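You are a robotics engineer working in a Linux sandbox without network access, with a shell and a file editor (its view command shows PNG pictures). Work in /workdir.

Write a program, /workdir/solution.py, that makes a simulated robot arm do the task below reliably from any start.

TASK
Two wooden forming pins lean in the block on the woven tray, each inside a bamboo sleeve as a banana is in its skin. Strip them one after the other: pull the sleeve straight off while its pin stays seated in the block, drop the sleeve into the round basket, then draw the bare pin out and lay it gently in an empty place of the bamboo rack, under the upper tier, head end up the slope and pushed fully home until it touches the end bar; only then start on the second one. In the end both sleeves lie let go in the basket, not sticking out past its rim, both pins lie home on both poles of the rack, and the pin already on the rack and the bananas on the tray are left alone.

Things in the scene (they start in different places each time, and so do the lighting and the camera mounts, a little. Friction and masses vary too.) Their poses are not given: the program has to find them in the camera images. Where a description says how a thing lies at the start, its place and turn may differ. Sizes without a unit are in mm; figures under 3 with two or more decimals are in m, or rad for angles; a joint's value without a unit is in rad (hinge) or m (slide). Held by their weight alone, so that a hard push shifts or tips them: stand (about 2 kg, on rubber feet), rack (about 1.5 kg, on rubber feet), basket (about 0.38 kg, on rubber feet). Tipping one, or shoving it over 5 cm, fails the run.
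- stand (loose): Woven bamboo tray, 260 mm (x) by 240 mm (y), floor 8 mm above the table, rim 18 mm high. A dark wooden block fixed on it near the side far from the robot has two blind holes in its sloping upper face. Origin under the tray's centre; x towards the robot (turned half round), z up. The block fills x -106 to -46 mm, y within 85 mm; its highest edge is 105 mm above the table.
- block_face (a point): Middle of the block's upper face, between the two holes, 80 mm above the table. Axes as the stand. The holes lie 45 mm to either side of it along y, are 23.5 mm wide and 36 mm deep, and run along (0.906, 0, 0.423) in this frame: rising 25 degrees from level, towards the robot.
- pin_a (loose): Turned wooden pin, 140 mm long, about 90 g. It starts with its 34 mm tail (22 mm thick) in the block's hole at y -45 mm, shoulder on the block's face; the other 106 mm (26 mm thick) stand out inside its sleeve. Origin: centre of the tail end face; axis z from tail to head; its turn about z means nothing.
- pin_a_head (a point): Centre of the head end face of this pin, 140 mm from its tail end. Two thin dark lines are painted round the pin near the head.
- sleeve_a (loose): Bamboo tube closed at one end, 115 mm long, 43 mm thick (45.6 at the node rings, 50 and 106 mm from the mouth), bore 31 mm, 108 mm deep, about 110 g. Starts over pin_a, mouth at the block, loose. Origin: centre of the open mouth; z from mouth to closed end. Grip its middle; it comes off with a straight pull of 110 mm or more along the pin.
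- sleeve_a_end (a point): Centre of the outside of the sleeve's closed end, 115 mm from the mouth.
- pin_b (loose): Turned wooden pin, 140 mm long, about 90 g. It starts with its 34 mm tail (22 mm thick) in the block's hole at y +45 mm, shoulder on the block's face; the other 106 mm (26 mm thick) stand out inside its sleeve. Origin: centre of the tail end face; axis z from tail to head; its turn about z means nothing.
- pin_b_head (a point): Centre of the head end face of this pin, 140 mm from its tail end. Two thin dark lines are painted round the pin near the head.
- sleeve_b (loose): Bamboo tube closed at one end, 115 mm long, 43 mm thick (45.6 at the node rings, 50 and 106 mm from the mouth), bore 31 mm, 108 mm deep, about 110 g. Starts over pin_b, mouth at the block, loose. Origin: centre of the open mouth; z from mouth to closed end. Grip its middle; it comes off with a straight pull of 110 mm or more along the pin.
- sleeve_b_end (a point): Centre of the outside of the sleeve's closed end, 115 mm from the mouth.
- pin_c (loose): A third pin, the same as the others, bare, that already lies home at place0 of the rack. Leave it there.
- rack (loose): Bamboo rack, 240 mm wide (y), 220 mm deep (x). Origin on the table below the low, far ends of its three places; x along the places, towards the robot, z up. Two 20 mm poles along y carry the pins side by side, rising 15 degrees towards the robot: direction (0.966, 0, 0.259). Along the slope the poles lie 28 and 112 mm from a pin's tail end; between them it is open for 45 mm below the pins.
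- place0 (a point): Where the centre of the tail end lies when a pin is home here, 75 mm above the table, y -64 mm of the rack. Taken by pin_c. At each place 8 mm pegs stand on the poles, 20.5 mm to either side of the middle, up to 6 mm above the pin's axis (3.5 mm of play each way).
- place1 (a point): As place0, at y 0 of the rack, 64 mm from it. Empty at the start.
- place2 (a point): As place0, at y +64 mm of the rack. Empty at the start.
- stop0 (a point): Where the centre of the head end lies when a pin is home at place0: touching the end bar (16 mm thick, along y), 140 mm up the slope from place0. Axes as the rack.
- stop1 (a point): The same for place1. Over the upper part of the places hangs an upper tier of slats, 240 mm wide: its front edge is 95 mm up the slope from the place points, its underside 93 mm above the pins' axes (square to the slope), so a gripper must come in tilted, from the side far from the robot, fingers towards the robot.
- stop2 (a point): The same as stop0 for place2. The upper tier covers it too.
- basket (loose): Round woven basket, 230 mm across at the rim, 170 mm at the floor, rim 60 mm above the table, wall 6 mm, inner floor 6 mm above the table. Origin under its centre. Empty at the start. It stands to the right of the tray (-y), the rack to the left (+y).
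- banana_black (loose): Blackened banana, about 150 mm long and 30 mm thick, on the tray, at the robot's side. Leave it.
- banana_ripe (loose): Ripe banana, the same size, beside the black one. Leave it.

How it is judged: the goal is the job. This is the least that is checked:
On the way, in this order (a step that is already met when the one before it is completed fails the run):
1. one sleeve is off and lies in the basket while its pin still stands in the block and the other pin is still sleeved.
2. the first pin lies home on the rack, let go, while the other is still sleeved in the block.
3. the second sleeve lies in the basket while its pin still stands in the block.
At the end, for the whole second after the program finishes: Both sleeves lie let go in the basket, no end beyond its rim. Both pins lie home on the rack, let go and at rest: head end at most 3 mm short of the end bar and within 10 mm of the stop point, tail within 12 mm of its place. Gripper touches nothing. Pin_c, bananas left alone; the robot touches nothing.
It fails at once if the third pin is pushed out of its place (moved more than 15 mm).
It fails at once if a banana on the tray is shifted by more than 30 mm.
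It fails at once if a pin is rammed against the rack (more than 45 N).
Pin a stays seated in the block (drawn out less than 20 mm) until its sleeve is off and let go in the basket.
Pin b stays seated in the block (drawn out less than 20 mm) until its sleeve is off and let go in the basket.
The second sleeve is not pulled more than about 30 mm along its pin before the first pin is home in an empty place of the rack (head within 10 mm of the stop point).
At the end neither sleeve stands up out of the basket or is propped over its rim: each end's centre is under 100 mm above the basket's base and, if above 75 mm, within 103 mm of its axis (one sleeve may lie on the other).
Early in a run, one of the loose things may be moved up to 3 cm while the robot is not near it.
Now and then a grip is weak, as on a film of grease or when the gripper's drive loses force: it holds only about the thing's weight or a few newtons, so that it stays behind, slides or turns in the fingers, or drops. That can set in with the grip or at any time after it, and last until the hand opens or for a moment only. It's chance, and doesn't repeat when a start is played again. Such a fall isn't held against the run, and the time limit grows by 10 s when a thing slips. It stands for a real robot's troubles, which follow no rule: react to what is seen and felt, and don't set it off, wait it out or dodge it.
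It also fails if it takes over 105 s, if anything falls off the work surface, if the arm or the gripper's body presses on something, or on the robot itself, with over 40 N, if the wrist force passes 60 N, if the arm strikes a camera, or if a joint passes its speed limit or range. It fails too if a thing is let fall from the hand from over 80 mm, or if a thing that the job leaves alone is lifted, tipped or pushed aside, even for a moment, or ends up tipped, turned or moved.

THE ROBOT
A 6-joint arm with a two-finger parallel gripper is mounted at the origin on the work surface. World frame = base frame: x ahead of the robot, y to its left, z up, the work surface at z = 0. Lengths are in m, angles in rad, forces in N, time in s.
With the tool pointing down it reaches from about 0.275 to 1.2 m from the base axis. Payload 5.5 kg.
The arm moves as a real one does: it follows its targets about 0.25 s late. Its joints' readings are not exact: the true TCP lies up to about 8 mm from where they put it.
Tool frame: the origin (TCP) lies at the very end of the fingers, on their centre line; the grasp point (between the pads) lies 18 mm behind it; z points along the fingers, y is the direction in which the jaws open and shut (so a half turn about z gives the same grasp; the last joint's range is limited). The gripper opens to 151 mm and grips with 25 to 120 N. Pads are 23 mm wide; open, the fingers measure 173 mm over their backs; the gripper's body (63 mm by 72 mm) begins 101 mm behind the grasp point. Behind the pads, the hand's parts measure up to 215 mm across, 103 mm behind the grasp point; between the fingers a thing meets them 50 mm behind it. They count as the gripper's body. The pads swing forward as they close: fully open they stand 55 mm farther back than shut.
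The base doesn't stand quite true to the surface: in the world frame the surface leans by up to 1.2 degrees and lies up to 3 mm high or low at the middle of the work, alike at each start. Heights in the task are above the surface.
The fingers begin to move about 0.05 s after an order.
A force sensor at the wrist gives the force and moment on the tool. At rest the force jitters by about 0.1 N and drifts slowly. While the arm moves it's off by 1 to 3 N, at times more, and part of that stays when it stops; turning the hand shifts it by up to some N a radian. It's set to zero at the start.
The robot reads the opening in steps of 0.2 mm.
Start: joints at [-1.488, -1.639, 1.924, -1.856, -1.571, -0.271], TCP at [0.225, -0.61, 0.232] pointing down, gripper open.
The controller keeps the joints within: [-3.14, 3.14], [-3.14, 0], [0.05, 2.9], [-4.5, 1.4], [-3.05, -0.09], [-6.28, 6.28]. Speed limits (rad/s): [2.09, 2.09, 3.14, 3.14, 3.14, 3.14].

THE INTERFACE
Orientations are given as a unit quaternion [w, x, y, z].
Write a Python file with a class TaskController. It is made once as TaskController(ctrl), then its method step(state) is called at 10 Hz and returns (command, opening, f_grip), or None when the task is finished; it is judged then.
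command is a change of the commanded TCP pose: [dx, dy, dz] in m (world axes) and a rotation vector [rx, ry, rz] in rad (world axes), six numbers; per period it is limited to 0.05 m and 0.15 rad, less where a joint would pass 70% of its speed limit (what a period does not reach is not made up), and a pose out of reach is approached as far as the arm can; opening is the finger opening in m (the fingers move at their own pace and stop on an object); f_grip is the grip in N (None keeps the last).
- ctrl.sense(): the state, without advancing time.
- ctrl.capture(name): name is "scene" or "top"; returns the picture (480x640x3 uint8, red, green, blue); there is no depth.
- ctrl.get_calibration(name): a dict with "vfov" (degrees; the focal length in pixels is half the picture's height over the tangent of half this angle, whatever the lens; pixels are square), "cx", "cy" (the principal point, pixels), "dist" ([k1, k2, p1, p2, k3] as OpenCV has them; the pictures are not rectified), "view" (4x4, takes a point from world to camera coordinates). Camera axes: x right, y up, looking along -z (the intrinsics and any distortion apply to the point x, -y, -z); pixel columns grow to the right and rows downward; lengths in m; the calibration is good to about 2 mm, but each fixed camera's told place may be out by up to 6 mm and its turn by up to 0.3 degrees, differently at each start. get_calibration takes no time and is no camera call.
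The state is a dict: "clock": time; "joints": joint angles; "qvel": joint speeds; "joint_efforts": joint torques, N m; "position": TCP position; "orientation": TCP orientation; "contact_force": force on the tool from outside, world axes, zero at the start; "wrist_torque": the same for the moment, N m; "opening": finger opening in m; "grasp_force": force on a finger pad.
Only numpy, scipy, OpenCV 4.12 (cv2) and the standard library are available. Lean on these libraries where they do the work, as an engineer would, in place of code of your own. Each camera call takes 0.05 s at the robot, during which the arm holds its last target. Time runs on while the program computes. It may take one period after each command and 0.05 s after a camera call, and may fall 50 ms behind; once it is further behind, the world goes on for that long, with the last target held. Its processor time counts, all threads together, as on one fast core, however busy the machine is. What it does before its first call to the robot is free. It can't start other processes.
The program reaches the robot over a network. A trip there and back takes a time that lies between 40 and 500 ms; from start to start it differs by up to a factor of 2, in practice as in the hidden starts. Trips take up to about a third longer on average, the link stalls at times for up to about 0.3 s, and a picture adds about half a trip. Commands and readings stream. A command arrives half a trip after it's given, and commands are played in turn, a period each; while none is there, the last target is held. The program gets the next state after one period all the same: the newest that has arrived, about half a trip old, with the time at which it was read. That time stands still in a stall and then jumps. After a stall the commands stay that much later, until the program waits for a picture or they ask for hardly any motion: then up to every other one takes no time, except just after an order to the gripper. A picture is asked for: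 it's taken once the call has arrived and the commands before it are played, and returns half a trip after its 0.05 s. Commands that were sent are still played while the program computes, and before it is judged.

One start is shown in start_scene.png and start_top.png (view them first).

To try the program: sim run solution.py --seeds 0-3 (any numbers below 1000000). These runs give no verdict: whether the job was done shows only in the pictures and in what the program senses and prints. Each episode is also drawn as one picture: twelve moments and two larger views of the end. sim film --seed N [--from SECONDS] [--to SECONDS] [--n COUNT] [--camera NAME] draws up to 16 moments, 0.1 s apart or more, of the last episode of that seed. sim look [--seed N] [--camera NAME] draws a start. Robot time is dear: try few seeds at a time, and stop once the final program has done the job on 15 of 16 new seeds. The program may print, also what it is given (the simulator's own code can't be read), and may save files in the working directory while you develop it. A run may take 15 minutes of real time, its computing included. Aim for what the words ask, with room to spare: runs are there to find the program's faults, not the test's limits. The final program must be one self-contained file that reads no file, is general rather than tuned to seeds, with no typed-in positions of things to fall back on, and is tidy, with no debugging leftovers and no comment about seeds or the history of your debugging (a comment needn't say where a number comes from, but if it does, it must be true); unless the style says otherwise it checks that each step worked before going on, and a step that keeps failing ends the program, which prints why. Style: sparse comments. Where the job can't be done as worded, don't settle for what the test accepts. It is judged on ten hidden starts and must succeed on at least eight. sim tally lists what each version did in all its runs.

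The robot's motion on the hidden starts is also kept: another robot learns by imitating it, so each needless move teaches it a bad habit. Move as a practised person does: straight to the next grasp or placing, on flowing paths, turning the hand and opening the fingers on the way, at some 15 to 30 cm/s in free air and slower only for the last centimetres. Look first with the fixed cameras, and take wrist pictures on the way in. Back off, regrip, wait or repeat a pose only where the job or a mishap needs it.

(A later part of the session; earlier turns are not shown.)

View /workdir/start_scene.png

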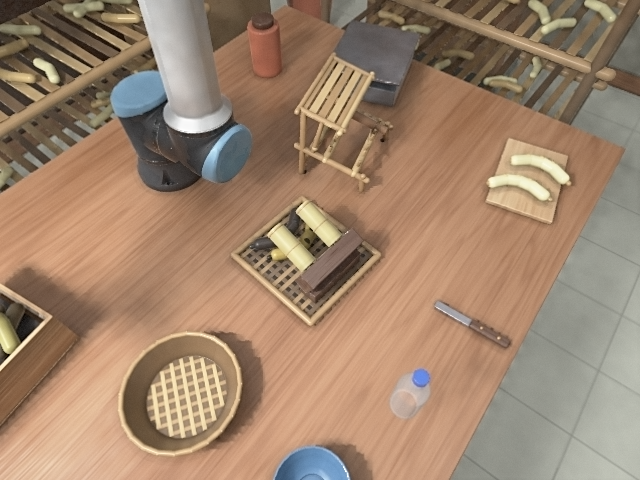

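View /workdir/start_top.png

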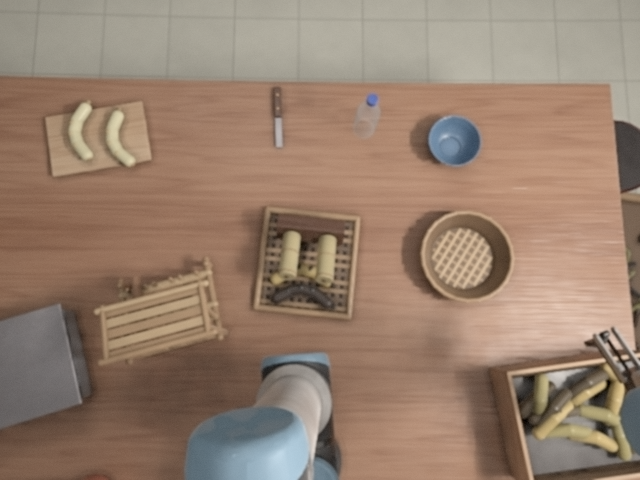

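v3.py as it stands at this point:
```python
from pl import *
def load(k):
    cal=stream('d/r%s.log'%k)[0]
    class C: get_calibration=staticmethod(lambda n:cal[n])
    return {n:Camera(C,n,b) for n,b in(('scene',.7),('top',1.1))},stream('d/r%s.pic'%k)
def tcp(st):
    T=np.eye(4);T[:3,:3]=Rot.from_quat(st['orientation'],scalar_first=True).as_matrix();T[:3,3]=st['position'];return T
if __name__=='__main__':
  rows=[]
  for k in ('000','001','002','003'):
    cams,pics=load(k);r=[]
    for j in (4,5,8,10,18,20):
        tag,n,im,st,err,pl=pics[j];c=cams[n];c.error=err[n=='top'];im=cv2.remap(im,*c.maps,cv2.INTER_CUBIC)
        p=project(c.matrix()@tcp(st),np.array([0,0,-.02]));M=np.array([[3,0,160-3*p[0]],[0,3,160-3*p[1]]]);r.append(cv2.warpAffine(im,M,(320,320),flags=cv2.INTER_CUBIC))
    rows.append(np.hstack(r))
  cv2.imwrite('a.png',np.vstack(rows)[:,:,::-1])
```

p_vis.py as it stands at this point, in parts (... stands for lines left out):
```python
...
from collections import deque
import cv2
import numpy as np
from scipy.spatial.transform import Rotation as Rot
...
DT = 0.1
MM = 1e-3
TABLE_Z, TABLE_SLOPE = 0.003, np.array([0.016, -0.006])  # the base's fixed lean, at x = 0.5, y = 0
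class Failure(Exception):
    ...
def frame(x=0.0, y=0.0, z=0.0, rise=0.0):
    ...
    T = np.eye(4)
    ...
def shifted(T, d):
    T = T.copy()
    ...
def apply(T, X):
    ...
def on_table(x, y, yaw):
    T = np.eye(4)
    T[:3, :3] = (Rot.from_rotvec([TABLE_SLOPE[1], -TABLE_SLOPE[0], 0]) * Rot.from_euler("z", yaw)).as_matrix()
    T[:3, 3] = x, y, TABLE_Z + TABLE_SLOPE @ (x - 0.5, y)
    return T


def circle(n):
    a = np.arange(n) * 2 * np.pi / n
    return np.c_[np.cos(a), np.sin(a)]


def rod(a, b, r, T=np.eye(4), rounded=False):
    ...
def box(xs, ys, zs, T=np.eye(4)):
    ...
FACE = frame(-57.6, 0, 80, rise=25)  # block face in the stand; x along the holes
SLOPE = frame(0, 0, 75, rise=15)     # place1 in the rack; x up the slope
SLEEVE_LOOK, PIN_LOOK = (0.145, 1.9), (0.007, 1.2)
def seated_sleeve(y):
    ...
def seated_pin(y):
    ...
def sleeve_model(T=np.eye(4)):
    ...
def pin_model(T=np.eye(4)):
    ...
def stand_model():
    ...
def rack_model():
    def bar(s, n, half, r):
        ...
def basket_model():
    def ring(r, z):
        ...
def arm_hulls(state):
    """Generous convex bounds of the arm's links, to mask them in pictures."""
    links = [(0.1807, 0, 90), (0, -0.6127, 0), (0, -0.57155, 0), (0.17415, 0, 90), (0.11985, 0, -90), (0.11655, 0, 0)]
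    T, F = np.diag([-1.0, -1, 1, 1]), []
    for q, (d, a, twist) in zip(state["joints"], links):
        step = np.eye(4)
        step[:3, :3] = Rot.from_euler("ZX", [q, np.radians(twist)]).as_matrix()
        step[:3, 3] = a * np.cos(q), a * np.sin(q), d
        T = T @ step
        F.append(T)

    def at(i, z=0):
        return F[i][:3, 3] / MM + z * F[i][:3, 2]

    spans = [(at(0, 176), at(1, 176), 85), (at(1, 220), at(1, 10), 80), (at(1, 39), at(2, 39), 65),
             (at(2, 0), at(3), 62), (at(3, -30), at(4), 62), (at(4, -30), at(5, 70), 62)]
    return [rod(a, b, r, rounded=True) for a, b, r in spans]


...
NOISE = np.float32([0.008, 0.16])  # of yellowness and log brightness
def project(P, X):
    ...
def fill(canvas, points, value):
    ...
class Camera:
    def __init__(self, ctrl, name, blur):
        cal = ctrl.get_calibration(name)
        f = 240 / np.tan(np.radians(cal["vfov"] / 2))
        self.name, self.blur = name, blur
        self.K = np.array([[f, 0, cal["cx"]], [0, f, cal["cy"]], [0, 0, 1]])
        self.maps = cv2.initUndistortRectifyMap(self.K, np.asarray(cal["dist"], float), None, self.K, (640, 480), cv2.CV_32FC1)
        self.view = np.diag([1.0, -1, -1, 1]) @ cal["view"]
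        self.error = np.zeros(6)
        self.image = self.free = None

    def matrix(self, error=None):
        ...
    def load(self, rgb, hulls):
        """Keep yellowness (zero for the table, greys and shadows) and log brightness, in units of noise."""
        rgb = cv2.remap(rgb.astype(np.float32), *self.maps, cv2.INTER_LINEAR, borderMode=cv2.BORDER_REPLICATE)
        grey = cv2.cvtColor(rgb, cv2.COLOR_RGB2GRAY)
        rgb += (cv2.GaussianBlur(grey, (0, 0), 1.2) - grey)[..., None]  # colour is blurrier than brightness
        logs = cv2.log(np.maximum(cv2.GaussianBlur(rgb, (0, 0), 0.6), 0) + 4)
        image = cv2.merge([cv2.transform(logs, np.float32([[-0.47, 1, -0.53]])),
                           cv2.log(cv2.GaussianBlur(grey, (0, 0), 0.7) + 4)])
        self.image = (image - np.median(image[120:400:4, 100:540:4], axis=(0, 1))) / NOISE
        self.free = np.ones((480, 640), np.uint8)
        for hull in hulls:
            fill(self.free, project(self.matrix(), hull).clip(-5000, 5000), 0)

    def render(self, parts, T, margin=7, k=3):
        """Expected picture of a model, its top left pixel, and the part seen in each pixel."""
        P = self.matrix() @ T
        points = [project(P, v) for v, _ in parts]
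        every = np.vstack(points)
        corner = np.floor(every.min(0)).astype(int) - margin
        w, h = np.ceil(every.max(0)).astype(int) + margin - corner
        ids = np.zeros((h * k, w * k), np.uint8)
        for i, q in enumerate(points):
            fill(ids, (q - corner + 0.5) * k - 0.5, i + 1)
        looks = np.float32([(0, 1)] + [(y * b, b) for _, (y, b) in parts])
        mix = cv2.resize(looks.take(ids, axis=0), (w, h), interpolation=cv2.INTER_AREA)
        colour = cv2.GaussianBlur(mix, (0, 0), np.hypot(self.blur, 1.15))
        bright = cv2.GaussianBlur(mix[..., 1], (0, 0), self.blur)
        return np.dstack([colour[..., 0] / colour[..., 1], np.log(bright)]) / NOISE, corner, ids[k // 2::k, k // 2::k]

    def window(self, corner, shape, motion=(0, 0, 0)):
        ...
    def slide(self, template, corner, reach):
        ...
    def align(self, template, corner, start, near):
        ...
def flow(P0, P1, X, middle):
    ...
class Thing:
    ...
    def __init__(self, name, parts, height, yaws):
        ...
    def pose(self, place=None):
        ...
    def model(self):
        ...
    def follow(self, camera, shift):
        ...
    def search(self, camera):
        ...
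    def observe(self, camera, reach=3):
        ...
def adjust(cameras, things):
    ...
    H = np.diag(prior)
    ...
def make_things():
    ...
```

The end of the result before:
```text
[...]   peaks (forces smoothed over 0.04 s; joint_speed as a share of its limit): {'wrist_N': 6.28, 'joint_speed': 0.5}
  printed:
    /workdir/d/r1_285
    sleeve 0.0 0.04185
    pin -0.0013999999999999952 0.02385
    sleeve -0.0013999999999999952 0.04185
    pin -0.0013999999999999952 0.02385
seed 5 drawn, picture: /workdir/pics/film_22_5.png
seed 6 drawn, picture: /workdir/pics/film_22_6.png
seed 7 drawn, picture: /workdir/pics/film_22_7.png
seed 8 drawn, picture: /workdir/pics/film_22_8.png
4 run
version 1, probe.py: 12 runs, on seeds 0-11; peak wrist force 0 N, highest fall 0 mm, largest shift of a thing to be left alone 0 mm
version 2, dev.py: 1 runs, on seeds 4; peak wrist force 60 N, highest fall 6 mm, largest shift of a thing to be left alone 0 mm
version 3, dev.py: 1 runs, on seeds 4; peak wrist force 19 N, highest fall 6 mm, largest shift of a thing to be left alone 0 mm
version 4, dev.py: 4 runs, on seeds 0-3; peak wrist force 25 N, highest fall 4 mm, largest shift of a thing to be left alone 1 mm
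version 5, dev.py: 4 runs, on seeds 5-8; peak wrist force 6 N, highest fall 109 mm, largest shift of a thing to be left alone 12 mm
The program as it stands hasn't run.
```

```bash
cd /workdir; cat > v4.py <<'E'
from v3 import *
rows=[];rows2=[]
for k in ('1_760','1_379','1_710','1_285'):
    cams,pics=load(k);ref={p[1]:p[2] for p in pics[:2]};far=[p for p in pics if p[0].startswith('far')]
    r=[]
    for p in far[-2:]:
        n=p[1];x,y=(120,70) if n=='scene' else (70,90)
        L=lambda a:np.log(cv2.GaussianBlur(a.astype(np.float32),(0,0),.7)+4)
        r+=[p[2][y:y+330,x:x+400],np.clip(128+200*(L(p[2])-L(ref[n])),0,255).astype(np.uint8)[y:y+330,x:x+400]]
    rows.append(np.hstack(r))
cv2.imwrite('a.png',cv2.resize(np.vstack(rows)[:,:,::-1],None,fx=1.25,fy=1.25,interpolation=cv2.INTER_CUBIC))
E
python3 v4.py
```

View /workdir/a.png

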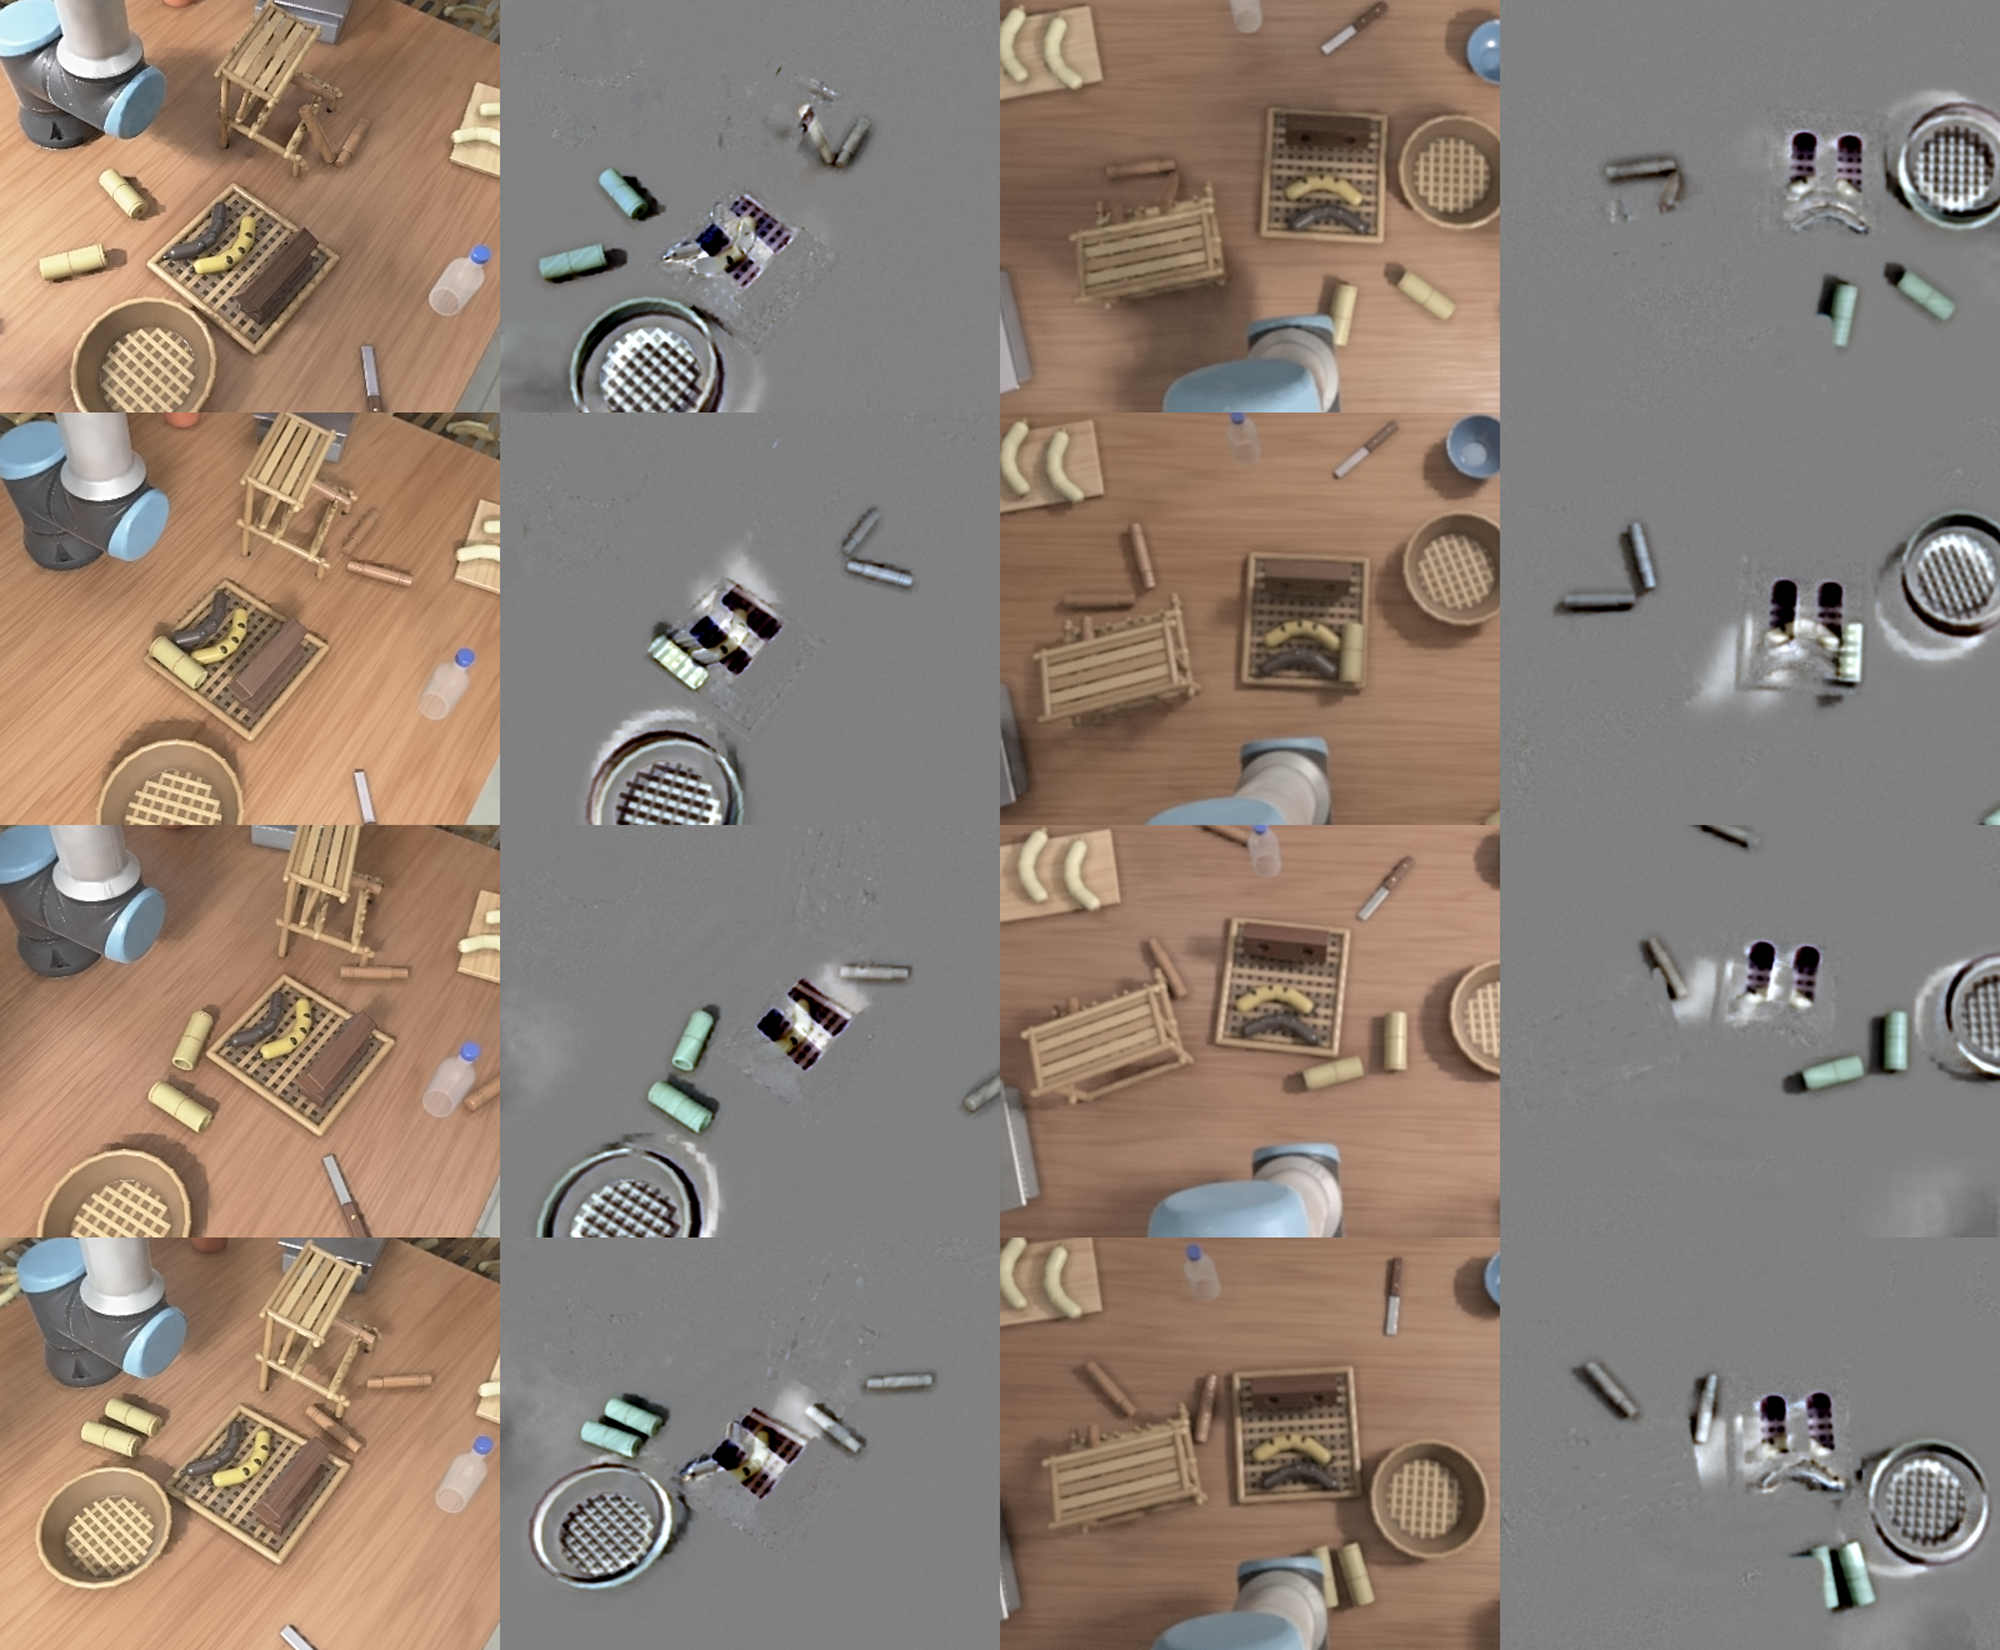

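```bash
cd /workdir; python3 - <<'E'
s=open('p_vis.py').read()
s=s.replace('''    """Generous convex bounds of the arm's links, to mask them in pictures."""''','''    """Convex bounds of the arm's links and the hand, to mask them in pictures."""''')
s=s.replace('''    return [rod(a, b, r, rounded=True) for a, b, r in spans]
''','''    T, half = tcp_pose(state), state["opening"] / 2 / MM
    hulls = [rod(a, b, r, rounded=True) for a, b, r in spans] + [box((-34, 34), (-40, 40), (-215, -110), T)]
    for k in (-1, 1):
        knuckle = box((-25, 25), (k * (half + 8), k * (half + 36)), (-42,), T)
        hulls += [np.vstack([knuckle, box((-25, 25), (0, k * 42), (-125,), T)]),
                  box((-14, 14), (k * half, k * (half + 14)), (-50, 2), T)]
    return hulls
''')
s=s.replace('''def circle(n):''','''def tcp_pose(state):
    T = np.eye(4)
    T[:3, :3] = Rot.from_quat(state["orientation"], scalar_first=True).as_matrix()
    T[:3, 3] = state["position"]
    return T


def circle(n):''')
s=s.replace('''        self.free = np.ones((480, 640), np.uint8)
        for hull in hulls:
            fill(self.free, project(self.matrix(), hull).clip(-5000, 5000), 0)
''','''        self.warmth = logs[..., 0] - logs[..., 2]
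        self.warmth /= np.median(self.warmth[120:400:4, 100:540:4])
        self.free = self.without(np.ones((480, 640), np.uint8), hulls)

    def without(self, mask, hulls):
        mask, P = mask.copy(), self.matrix()
        for hull in hulls:
            fill(mask, project(P, hull).clip(-5000, 5000), 0)
        return mask
''').replace("self.image = self.free = None","self.image = self.warmth = self.free = self.first = None")
s+='''

def ramp(x, low, high):
    return np.clip((x - low) / (high - low), 0, 1)


class Finder:
    """Scores poses of a sleeve or a pin in the latest pictures. Poses have x along the axis, origin at mouth or tail."""

    def __init__(self, kind, cameras, hidden=(), fresh=False):
        self.kind, self.views = kind, []
        self.length, self.radius = (115 * MM, 21.5 * MM) if kind == "sleeve" else (140 * MM, 13 * MM)
        for camera in cameras:
            new = np.ones((480, 640), np.float32)
            if fresh:
                change = np.abs(camera.image - camera.first)
                new = cv2.dilate(ramp(np.maximum(change[..., 0] / 4, change[..., 1]), 0.35, 0.8), np.ones((5, 5)))
            free = camera.without(camera.free, hidden).astype(np.float32)
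            P = camera.matrix()
            maps = cv2.merge([camera.image * NOISE, camera.warmth, free * new])
            self.views.append((P, -np.linalg.solve(P[:, :3], P[:, 3]), maps))

    def sections(self, middles, axes, along, across):
        """Per camera, the maps sampled on a grid laid over each candidate's outline."""
        for P, eye, maps in self.views:
            sides = np.cross(axes, middles - eye)
            sides /= np.linalg.norm(sides, axis=1, keepdims=True)
            m, a, s = (np.float32(v @ P[:, :3].T)[:, None, None] for v in (middles - eye, axes, sides))
            h = m + np.float32(along)[:, None, None] * a + np.float32(across)[:, None] * s
            pixels = (h[..., :2] / h[..., 2:]).reshape(len(middles), -1, 2)
            yield np.moveaxis(cv2.remap(maps, pixels, None, cv2.INTER_LINEAR).reshape(*h.shape[:3], 4), 3, 0)

    def likeness(self, yellow, bright, warm, seen):
        """From -1 to 1 for each cross-section of five samples, the outer two beside the part."""
        if self.kind == "sleeve":
            colour = ramp(yellow, 0.075, 0.12) * (1 - ramp(warm, 1.25, 1.6))
            return np.mean(((2 * colour - 1) * seen)[..., 1:4], axis=-1) - 0.3 * np.sum((colour * seen)[..., ::4], axis=-1)
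        y, b, w = (c[..., 1:4].mean(-1) for c in (yellow, bright, warm))
        colour = (1 - ramp(y, 0.025, 0.045)) * ramp(y, -0.035, -0.02) * ramp(w, 0.55, 0.8)
        edges = np.abs(bright[..., ::4] - b[..., None] + 0.05).clip(0.05) - 0.05
        edges = edges * np.where(bright[..., ::4] < b[..., None], 1, 0.4) / 0.15
        edges += np.maximum(b[..., None] - bright[..., ::4], 0).clip(0, 0.1) / 0.15
        edges += np.maximum(yellow[..., ::4] - y[..., None] - 0.005, 0) / 0.025
        edges = np.tanh(edges)
        return (1.4 * colour * (edges.min(-1) + edges.mean(-1)) / 2 - 0.4) * seen[..., 2]

    def score(self, middles, axes, count=16):
        along = np.r_[(np.arange(count) + 0.5) / count - 0.5, -0.5, 0.5] * self.length
        along[-2:] += np.array([-1, 1]) * (0.003 + 0.3 * self.radius)
        across = np.array([-1.4, -0.7, 0, 0.7, 1.4] if self.kind == "sleeve" else [-1.2, -0.4, 0, 0.4, 1.2]) * self.radius
        total = 0
        for maps in self.sections(middles, axes, along, across):
            like = self.likeness(*maps)
            total = total + like[:, :-2].mean(1) - like[:, -2:].clip(0).sum(1) / count
        return total / len(self.views)

    def fit(self, T, spread, pull=0.01):
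        """Best pose near T and its score. Spread: along, across, up (mm), yaw, rise (degrees)."""
        rng = np.random.default_rng(0)
        spread = np.array(spread) * [MM, MM, MM, np.pi / 180, np.pi / 180]
        mean, sigma = np.zeros(5), np.ones(5)
        for count in (500, 200, 150, 150):
            z = mean + sigma * np.vstack([np.zeros(5), rng.normal(size=(count, 5))])
            p = z * spread
            R = Rot.from_matrix(T[:3, :3]) * Rot.from_euler("ZY", p[:, 3:] * [1, -1])
            middles, axes = apply(T, p[:, :3] + [self.length / 2, 0, 0]), R.apply([1, 0, 0])
            scores = self.score(middles, axes)
            best = np.argsort(pull * np.sum(z * z, axis=1) - scores)[:15]
            mean, sigma = z[best[:5]].mean(0), z[best].std(0) + 0.03
        found = np.eye(4)
        found[:3, :3], found[:3, 3] = R[best[0]].as_matrix(), middles[best[0]] - axes[best[0]] * self.length / 2
        return found, scores[best[0]]

    def search(self, allowed):
        """Best pose anywhere on or a little above the table where allowed(x, y) holds, and its score."""
        x, y, z = np.mgrid[0.1:0.92:0.009, -0.62:0.62:0.009, 0:0.061:0.02].reshape(3, -1)
        middles = apply(on_table(0, 0, 0), np.c_[x, y, z + self.radius])[allowed(x, y)]
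        lit = 0
        for P, _, maps in self.views:
            u, v = np.rint(project(P, middles)).astype(int).T
            lit = lit + maps[v.clip(0, 479), u.clip(0, 639), 3]
        middles = middles[np.argsort(-lit)[:min(np.sum(lit > 0.7), 15000)]]
        if not len(middles):
            return np.eye(4), 0.0
        yaws = np.arange(12) * np.pi / 12
        scores = np.array([self.score(middles, np.tile([np.cos(a), np.sin(a), 0], (len(middles), 1)), 6) for a in yaws])
        found = []
        for _ in range(5):
            a, i = np.unravel_index(np.argmax(scores), scores.shape)
            T = on_table(0, 0, yaws[a])
            T[:3, 3] = middles[i] - T[:3, 0] * self.length / 2
            found.append(self.fit(T, (14, 5, 8, 7, 10), pull=0.002))
            scores[:, np.linalg.norm(middles - middles[i], axis=1) < 0.035] = -1
        T, _ = max(found, key=lambda f: f[1])
        return self.fit(T, (6, 2, 3, 2, 4), pull=0.002)

    def head_sign(self, T):
        """Positive if a pin's painted lines and thick end are at the +x end of T."""
        along = np.arange(-66, 67, 1.5) * MM
        middle = apply(T, np.array([[self.length / 2, 0, 0]]))
        vote = 0.0
        for _, bright, _, seen in self.sections(middle, T[None, :3, 0], along, np.arange(-3, 4) * 2.5 * MM):
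            line = np.float32(bright[0].mean(1))[:, None]
            dips = (cv2.morphologyEx(line, cv2.MORPH_CLOSE, np.ones((11, 1))) - line)[:, 0] * seen[0, :, 3]
            vote += dips @ (np.sign(along) * (ramp(abs(along), 0.042, 0.046) * ramp(-abs(along), -0.064, -0.06)
                                              - ramp(abs(along), 0.028, 0.032) * ramp(-abs(along), -0.042, -0.038)))
        return vote
'''
open('p_vis.py','w').write(s)
E
cat > v5.py <<'E'
from v3 import *
import time
def draw(c,raw,Ts,kind,size=240):
    im=cv2.remap(raw,*c.maps,cv2.INTER_CUBIC);T=Ts[0];ln=.115 if kind=='sleeve' else .14
    p=project(c.matrix()@T,np.array([ln/2,0,0]));M=np.array([[3,0,size/2-3*p[0]],[0,3,size/2-3*p[1]]]);z=cv2.warpAffine(im,M,(size,size),flags=cv2.INTER_CUBIC)
    for T,col in zip(Ts,((0,0,255),(255,0,0))):
        for v,_ in (sleeve_model if kind=='sleeve' else pin_model)(T):
            q=project(c.matrix(),v)*3+M[:,2]
            for a in cv2.convexHull(q.astype(np.int32))[:,0]:cv2.circle(z,tuple(int(u) for u in a),1,col,-1)
    return z
if __name__=='__main__':
  rows=[]
  for k in ('1_760','1_379','1_710','1_285'):
    cams,pics=load(k);far=[p for p in pics if p[0].startswith('far')];r=[];hid=[]
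    for n,c in cams.items():c.error=far[0][4][n=='top']
    for p in pics[:2]:c=cams[p[1]];c.load(p[2],arm_hulls(p[3]));c.first=c.image
    for j,kind in enumerate(('sleeve','pin','sleeve','pin')):
        for p in far[2*j:2*j+2]:cams[p[1]].load(p[2],arm_hulls(p[3]))
        t=time.time();F=Finder(kind,cams.values(),hidden=hid,fresh=True);T,sc=F.search(lambda x,y:x>0)
        print(k,kind,'%.2f %.2fs'%(sc,time.time()-t),apply(np.linalg.inv(on_table(0,0,0))@T,np.array([[0,0,0],[F.length,0,0]])).ravel()*1000,F.head_sign(T) if kind=='pin' else '',end=' ')
        if kind=='pin' and F.head_sign(T)<0:T=T@frame(140)@np.diag([-1,-1,1,1.])
        hid+=[v for v,_ in (sleeve_model if kind=='sleeve' else pin_model)(T)]
        print('next %.2f'%Finder(kind,cams.values(),hidden=hid,fresh=True).search(lambda x,y:x>0)[1])
        r+=[draw(cams[p[1]],p[2],[T],kind) for p in far[2*j:2*j+2]]
    rows.append(np.hstack(r))
  cv2.imwrite('a.png',np.vstack(rows)[:,:,::-1])
E
OMP_NUM_THREADS=1 python3 v5.py
```

View /workdir/a.png

```text
1_760 sleeve 0.22 0.81s [548.7 -60.9  46.1 507.4  32.3  -7.2]  next 0.07
1_760 pin 0.68 0.77s [540.  248.7  17.5 559.7 387.    8.5] -0.17209997590180137 next 0.64
1_760 sleeve 0.36 0.58s [ 502.3 -134.6   41.6  545.   -34.7    3.8]  next -0.01
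1_760 pin 0.80 0.80s [ 588.5 -123.    13.   596.5   16.2   25.7] 0.46632394567131996 next 0.63
1_379 sleeve 0.23 0.42s [487.8 -10.1  45.4 445.6  80.  -12.3]  next 0.05
1_379 pin 0.95 0.71s [560.1 295.5  20.8 692.4 341.3  22.4] 1.0444336815271527 next 0.62
1_379 sleeve 0.34 0.86s [ 440.  -107.7   13.7  486.8   -3.2   23.8]  next 0.04
1_379 pin 0.63 1.23s [ 672.5 -428.9   46.4  712.9 -309.4  107.1] 0.2110802701063222 next 0.55
1_710 sleeve 0.31 0.42s [578.9  70.   60.6 542.9 157.1  -5.3]  next 0.25
1_710 pin 0.66 0.61s [ 402.8 -127.7  -15.   535.1 -143.1   28.1] 0.10922564193606377 next 0.60
1_710 sleeve 0.57 0.66s [549.7  -1.7  48.8 562.4  86.5 -23.9]  next 0.43
1_710 pin 0.80 0.72s [561.  262.2  18.1 677.7 339.2  10. ] -0.42197210993617773 next 0.60
1_285 sleeve 0.45 0.42s [508.   -4.6  46.9 469.3  76.7 -24.7]  next 0.14
1_285 pin 0.97 0.62s [491.4 191.3  14.  629.5 169.7  21.7] -0.7302703817840666 next 0.76
1_285 sleeve 0.36 0.66s [467.7 -77.1  26.7 510.4  28.4  10.7]  next 0.19
1_285 pin 0.89 0.97s [550.2 330.1  12.4 650.  428.3  10.6] 1.0167737696319818 next 0.78
```

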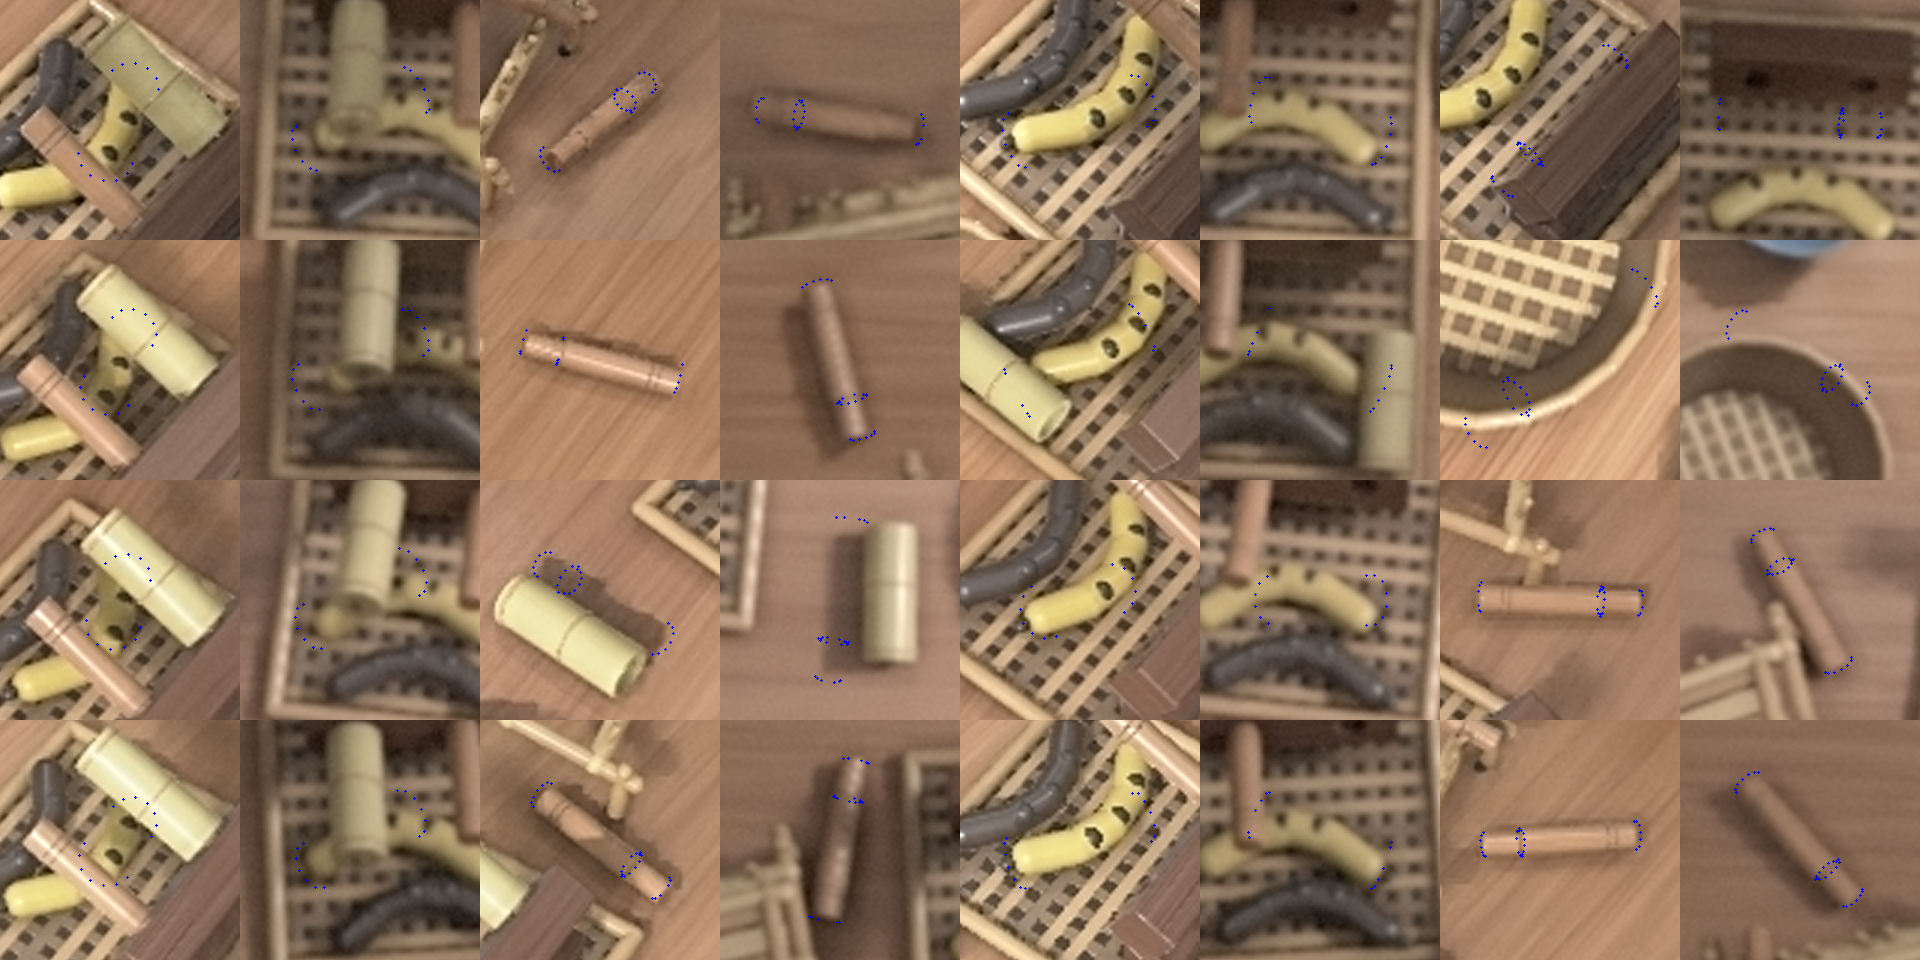

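```bash
cd /workdir; cat > v6.py <<'E'
from v3 import *
np.set_printoptions(precision=3)
for k in ('1_760','1_379','1_710','1_285','000','001','002','003'):
    cams,pics=load(k)
    for n,c in cams.items():c.error=pics[4][4][n=='top']
    S=on_table(*pics[4][5][0])
    for j,kind,T in ((0,'sleeve',S@seated_sleeve(45)),(0,'sleeve',S@seated_sleeve(-45)),(0,'pin',on_table(*pics[4][5][1])@SLOPE@frame(-60,-64))):
        for p in pics[j:j+2]:cams[p[1]].load(p[2],arm_hulls(p[3]))
        F=Finder(kind,cams.values())
        al=np.array([-.03,.03]) if kind=='sleeve' else np.array([0.,.01])
        print(k,kind,[np.mean(m[:3,0],(1,2)) for m in F.sections(apply(T,np.array([[F.length/2,0,0]])),T[None,:3,0],al,np.array([-.5,0,.5])*F.radius)],np.round(F.fit(T,(3,3,3,2,2))[1],2))
    c=cams['top'];m=c.image[...,0]*.008>.19;print('ban',c.warmth[150:330,200:400][m[150:330,200:400]].mean())
E
python3 v6.py
```

```text
1_760 sleeve [array([0.125, 0.28 , 0.835], dtype=float32), array([0.107, 0.163, 0.871], dtype=float32)] 0.38
1_760 sleeve [array([0.126, 0.119, 0.863], dtype=float32), array([0.108, 0.111, 0.872], dtype=float32)] 0.44
1_760 pin [array([ 0.012, -0.251,  1.062], dtype=float32), array([ 0.006, -0.236,  1.167], dtype=float32)] 0.18
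ban nan
1_379 sleeve [array([0.102, 0.337, 0.607], dtype=float32), array([0.08 , 0.252, 0.704], dtype=float32)] -0.43
1_379 sleeve [array([0.104, 0.338, 0.618], dtype=float32), array([0.081, 0.253, 0.707], dtype=float32)] -0.43
1_379 pin [array([-0.011,  0.003,  0.807], dtype=float32), array([-0.005, -0.069,  0.983], dtype=float32)] 0.25
ban nan
1_710 sleeve [array([0.107, 0.411, 0.566], dtype=float32), array([0.106, 0.244, 0.851], dtype=float32)] 0.32
1_710 sleeve [array([0.112, 0.401, 0.597], dtype=float32), array([0.103, 0.261, 0.832], dtype=float32)] 0.28
1_710 pin [array([ 0.021, -0.107,  1.023], dtype=float32), array([ 0.012, -0.156,  1.215], dtype=float32)] 0.09
ban nan
1_285 sleeve [array([0.09 , 0.378, 0.493], dtype=float32), array([0.105, 0.211, 0.835], dtype=float32)] -0.05
1_285 sleeve [array([0.092, 0.365, 0.516], dtype=float32), array([0.105, 0.206, 0.828], dtype=float32)] -0.07
1_285 pin [array([0.006, 0.008, 0.884], dtype=float32), array([ 0.009, -0.078,  1.147], dtype=float32)] 0.17
ban nan
000 sleeve [array([0.103, 0.367, 0.532], dtype=float32), array([0.102, 0.214, 0.736], dtype=float32)] 0.09
000 sleeve [array([0.109, 0.364, 0.557], dtype=float32), array([0.1  , 0.231, 0.722], dtype=float32)] 0.11
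000 pin [array([ 0.009, -0.079,  0.877], dtype=float32), array([ 0.011, -0.124,  1.075], dtype=float32)] 0.18
ban nan
001 sleeve [array([0.097, 0.36 , 0.544], dtype=float32), array([0.095, 0.19 , 0.76 ], dtype=float32)] -0.31
001 sleeve [array([0.099, 0.353, 0.563], dtype=float32), array([0.093, 0.187, 0.766], dtype=float32)] -0.31
001 pin [array([-0.011, -0.086,  0.878], dtype=float32), array([-0.002, -0.185,  1.065], dtype=float32)] 0.3
ban nan
002 sleeve [array([0.137, 0.199, 0.809], dtype=float32), array([0.116, 0.104, 0.8  ], dtype=float32)] 0.58
002 sleeve [array([0.136, 0.1  , 0.82 ], dtype=float32), array([0.119, 0.009, 0.823], dtype=float32)] 0.66
002 pin [array([ 0.026, -0.083,  1.035], dtype=float32), array([ 0.018, -0.158,  1.066], dtype=float32)] 0.22
ban nan
003 sleeve [array([0.086, 0.401, 0.485], dtype=float32), array([0.102, 0.214, 0.859], dtype=float32)] -0.2
003 sleeve [array([0.092, 0.403, 0.514], dtype=float32), array([0.099, 0.254, 0.84 ], dtype=float32)] -0.15
003 pin [array([0.007, 0.005, 0.983], dtype=float32), array([ 0.007, -0.084,  1.138], dtype=float32)] 0.25
ban nan
/workdir/v6.py:12: RuntimeWarning: Mean of empty slice.
  c=cams['top'];m=c.image[...,0]*.008>.19;print('ban',c.warmth[150:330,200:400][m[150:330,200:400]].mean())
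numpy/_core/_methods.py:144: RuntimeWarning: invalid value encountered in divide
  ret = ret.dtype.type(ret / rcount)
```

```bash
cd /workdir; python3 - <<'E'
s=open('p_vis.py').read()
a=s.index("    def likeness");b=s.index("    def score")
s=s[:a]+'''    def likeness(self, yellow, bright, warm, seen):
        """From -1 to 1 for each cross-section of five samples, the outer two beside the part."""
        if self.kind == "sleeve":
            colour = ramp(yellow, 0.55, 0.85) * (1 - ramp(warm, 1.15, 1.4))
            return np.mean(((2 * colour - 1) * seen)[..., 1:4], axis=-1) - 0.3 * np.sum((colour * seen)[..., ::4], axis=-1)
        y, b, w = (c[..., 1:4].mean(-1) for c in (yellow, bright, warm))
        colour = ramp(y, -0.27, -0.15) * (1 - ramp(y, 0.24, 0.4)) * ramp(w, 0.55, 0.8) * ramp(b, -0.9, -0.55)
        darker = (b[..., None] - bright[..., ::4]) / 0.12
        yellower = (yellow[..., ::4] - y[..., None] - 0.05) / 0.2
        edges = np.tanh(np.maximum(darker, -0.15 * darker) + yellower.clip(0))
        return (0.7 * colour * (edges.min(-1) + edges.mean(-1)) - 0.4) * seen[..., 2]

'''+s[b:]
s=s.replace("maps = cv2.merge([camera.image * NOISE, camera.warmth, free * new])","maps = cv2.merge([camera.image * np.float32([1 / camera.sleeve_yellow, NOISE[1]]), camera.warmth, free * new])")
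s=s.replace("self.image = self.warmth = self.free = self.first = None","self.image = self.warmth = self.free = self.first = self.sleeve_yellow = None")
s=s.replace('''    def render(self''','''    def remember(self, sleeves):
        """Keep this picture to compare later ones with, and learn the sleeves' colour in this light."""
        self.first = self.image
        u, v = np.rint(project(self.matrix(), np.vstack([apply(T, np.outer(np.arange(15, 100, 5), [MM, 0, 0])) for T in sleeves]))).astype(int).T
        self.sleeve_yellow = np.median(self.image[v, u, 0])

    def render(self''')
s=s.replace('''            scores = self.score(middles, axes)
''','''            ends = np.stack([middles - axes * self.length / 2, middles + axes * self.length / 2])
            sunk = self.radius - 0.002 - apply(np.linalg.inv(on_table(0, 0, 0)), ends)[..., 2].min(0)
            scores = self.score(middles, axes) - 20 * sunk.clip(0)
''')
open('p_vis.py','w').write(s)
s=open('v5.py').read()
s=s.replace("c.first=c.image","c.remember([on_table(*far[0][5][0])@seated_sleeve(y) for y in(45,-45)])").replace("hid=[]","hid=[rod((0,0,0),(0,0,60),150,on_table(*far[0][5][2]))]")
open('v5.py','w').write(s)
E
OMP_NUM_THREADS=1 python3 v5.py
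```

View /workdir/a.png

```text
1_760 sleeve 0.70 0.41s [ 266.1 -300.6   19.7  336.5 -209.6   20.9]  next 0.13
1_760 pin 0.72 0.59s [541.1 256.   16.9 560.4 394.5  11.1] 0.05270485418532189 next 0.63
1_760 sleeve 0.38 0.46s [ 492.5 -133.4   20.2  552.5  -35.3   20.4]  next 0.14
1_760 pin 0.75 0.47s [ 583.1 -132.2   43.7  592.1    6.8   30. ] 0.09326287964358915 next 0.60
1_379 sleeve 0.96 0.23s [ 152.6 -473.3   29.5   87.3 -379.1   21. ]  next 0.47
1_379 pin 0.92 0.43s [561.4 303.5  20.7 696.1 341.5  22.8] 0.46191423991695046 next 0.48
1_379 sleeve 0.89 0.51s [ 375.4 -108.4   42.2  488.  -117.1   20.5]  next 0.84
1_379 pin 0.54 0.60s [534.7 330.9  15.5 531.9 470.9  17. ] 0.18044532703061122 next 0.39
1_710 sleeve 0.75 0.32s [ 417.2 -173.5   29.   531.7 -177.1   19.6]  next 0.41
1_710 pin 0.56 0.48s [900.7 115.8  21.4 956.  244.   11.1] 0.5779051098361379 next 0.38
1_710 sleeve 0.95 0.38s [ 422.9 -105.9   19.8  390.3    3.9   30.6]  next 0.43
1_710 pin 0.86 0.56s [560.9 262.2  17.1 677.6 339.3  11. ] -0.409751250554109 next 0.45
1_285 sleeve 0.87 0.51s [ 175.5 -147.2   19.9  284.4 -112.8   33.4]  next 0.42
1_285 pin 0.99 0.53s [491.8 190.5  15.5 630.3 170.9  20.2] -0.763994139037095 next 0.49
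1_285 sleeve 0.57 0.66s [467.5 -82.1  25.1 503.1  27.1  19.8]  next 0.42
1_285 pin 0.93 0.73s [548.1 328.1  14.1 647.7 426.5  11.2] 1.1791235615382902 next 0.67
```

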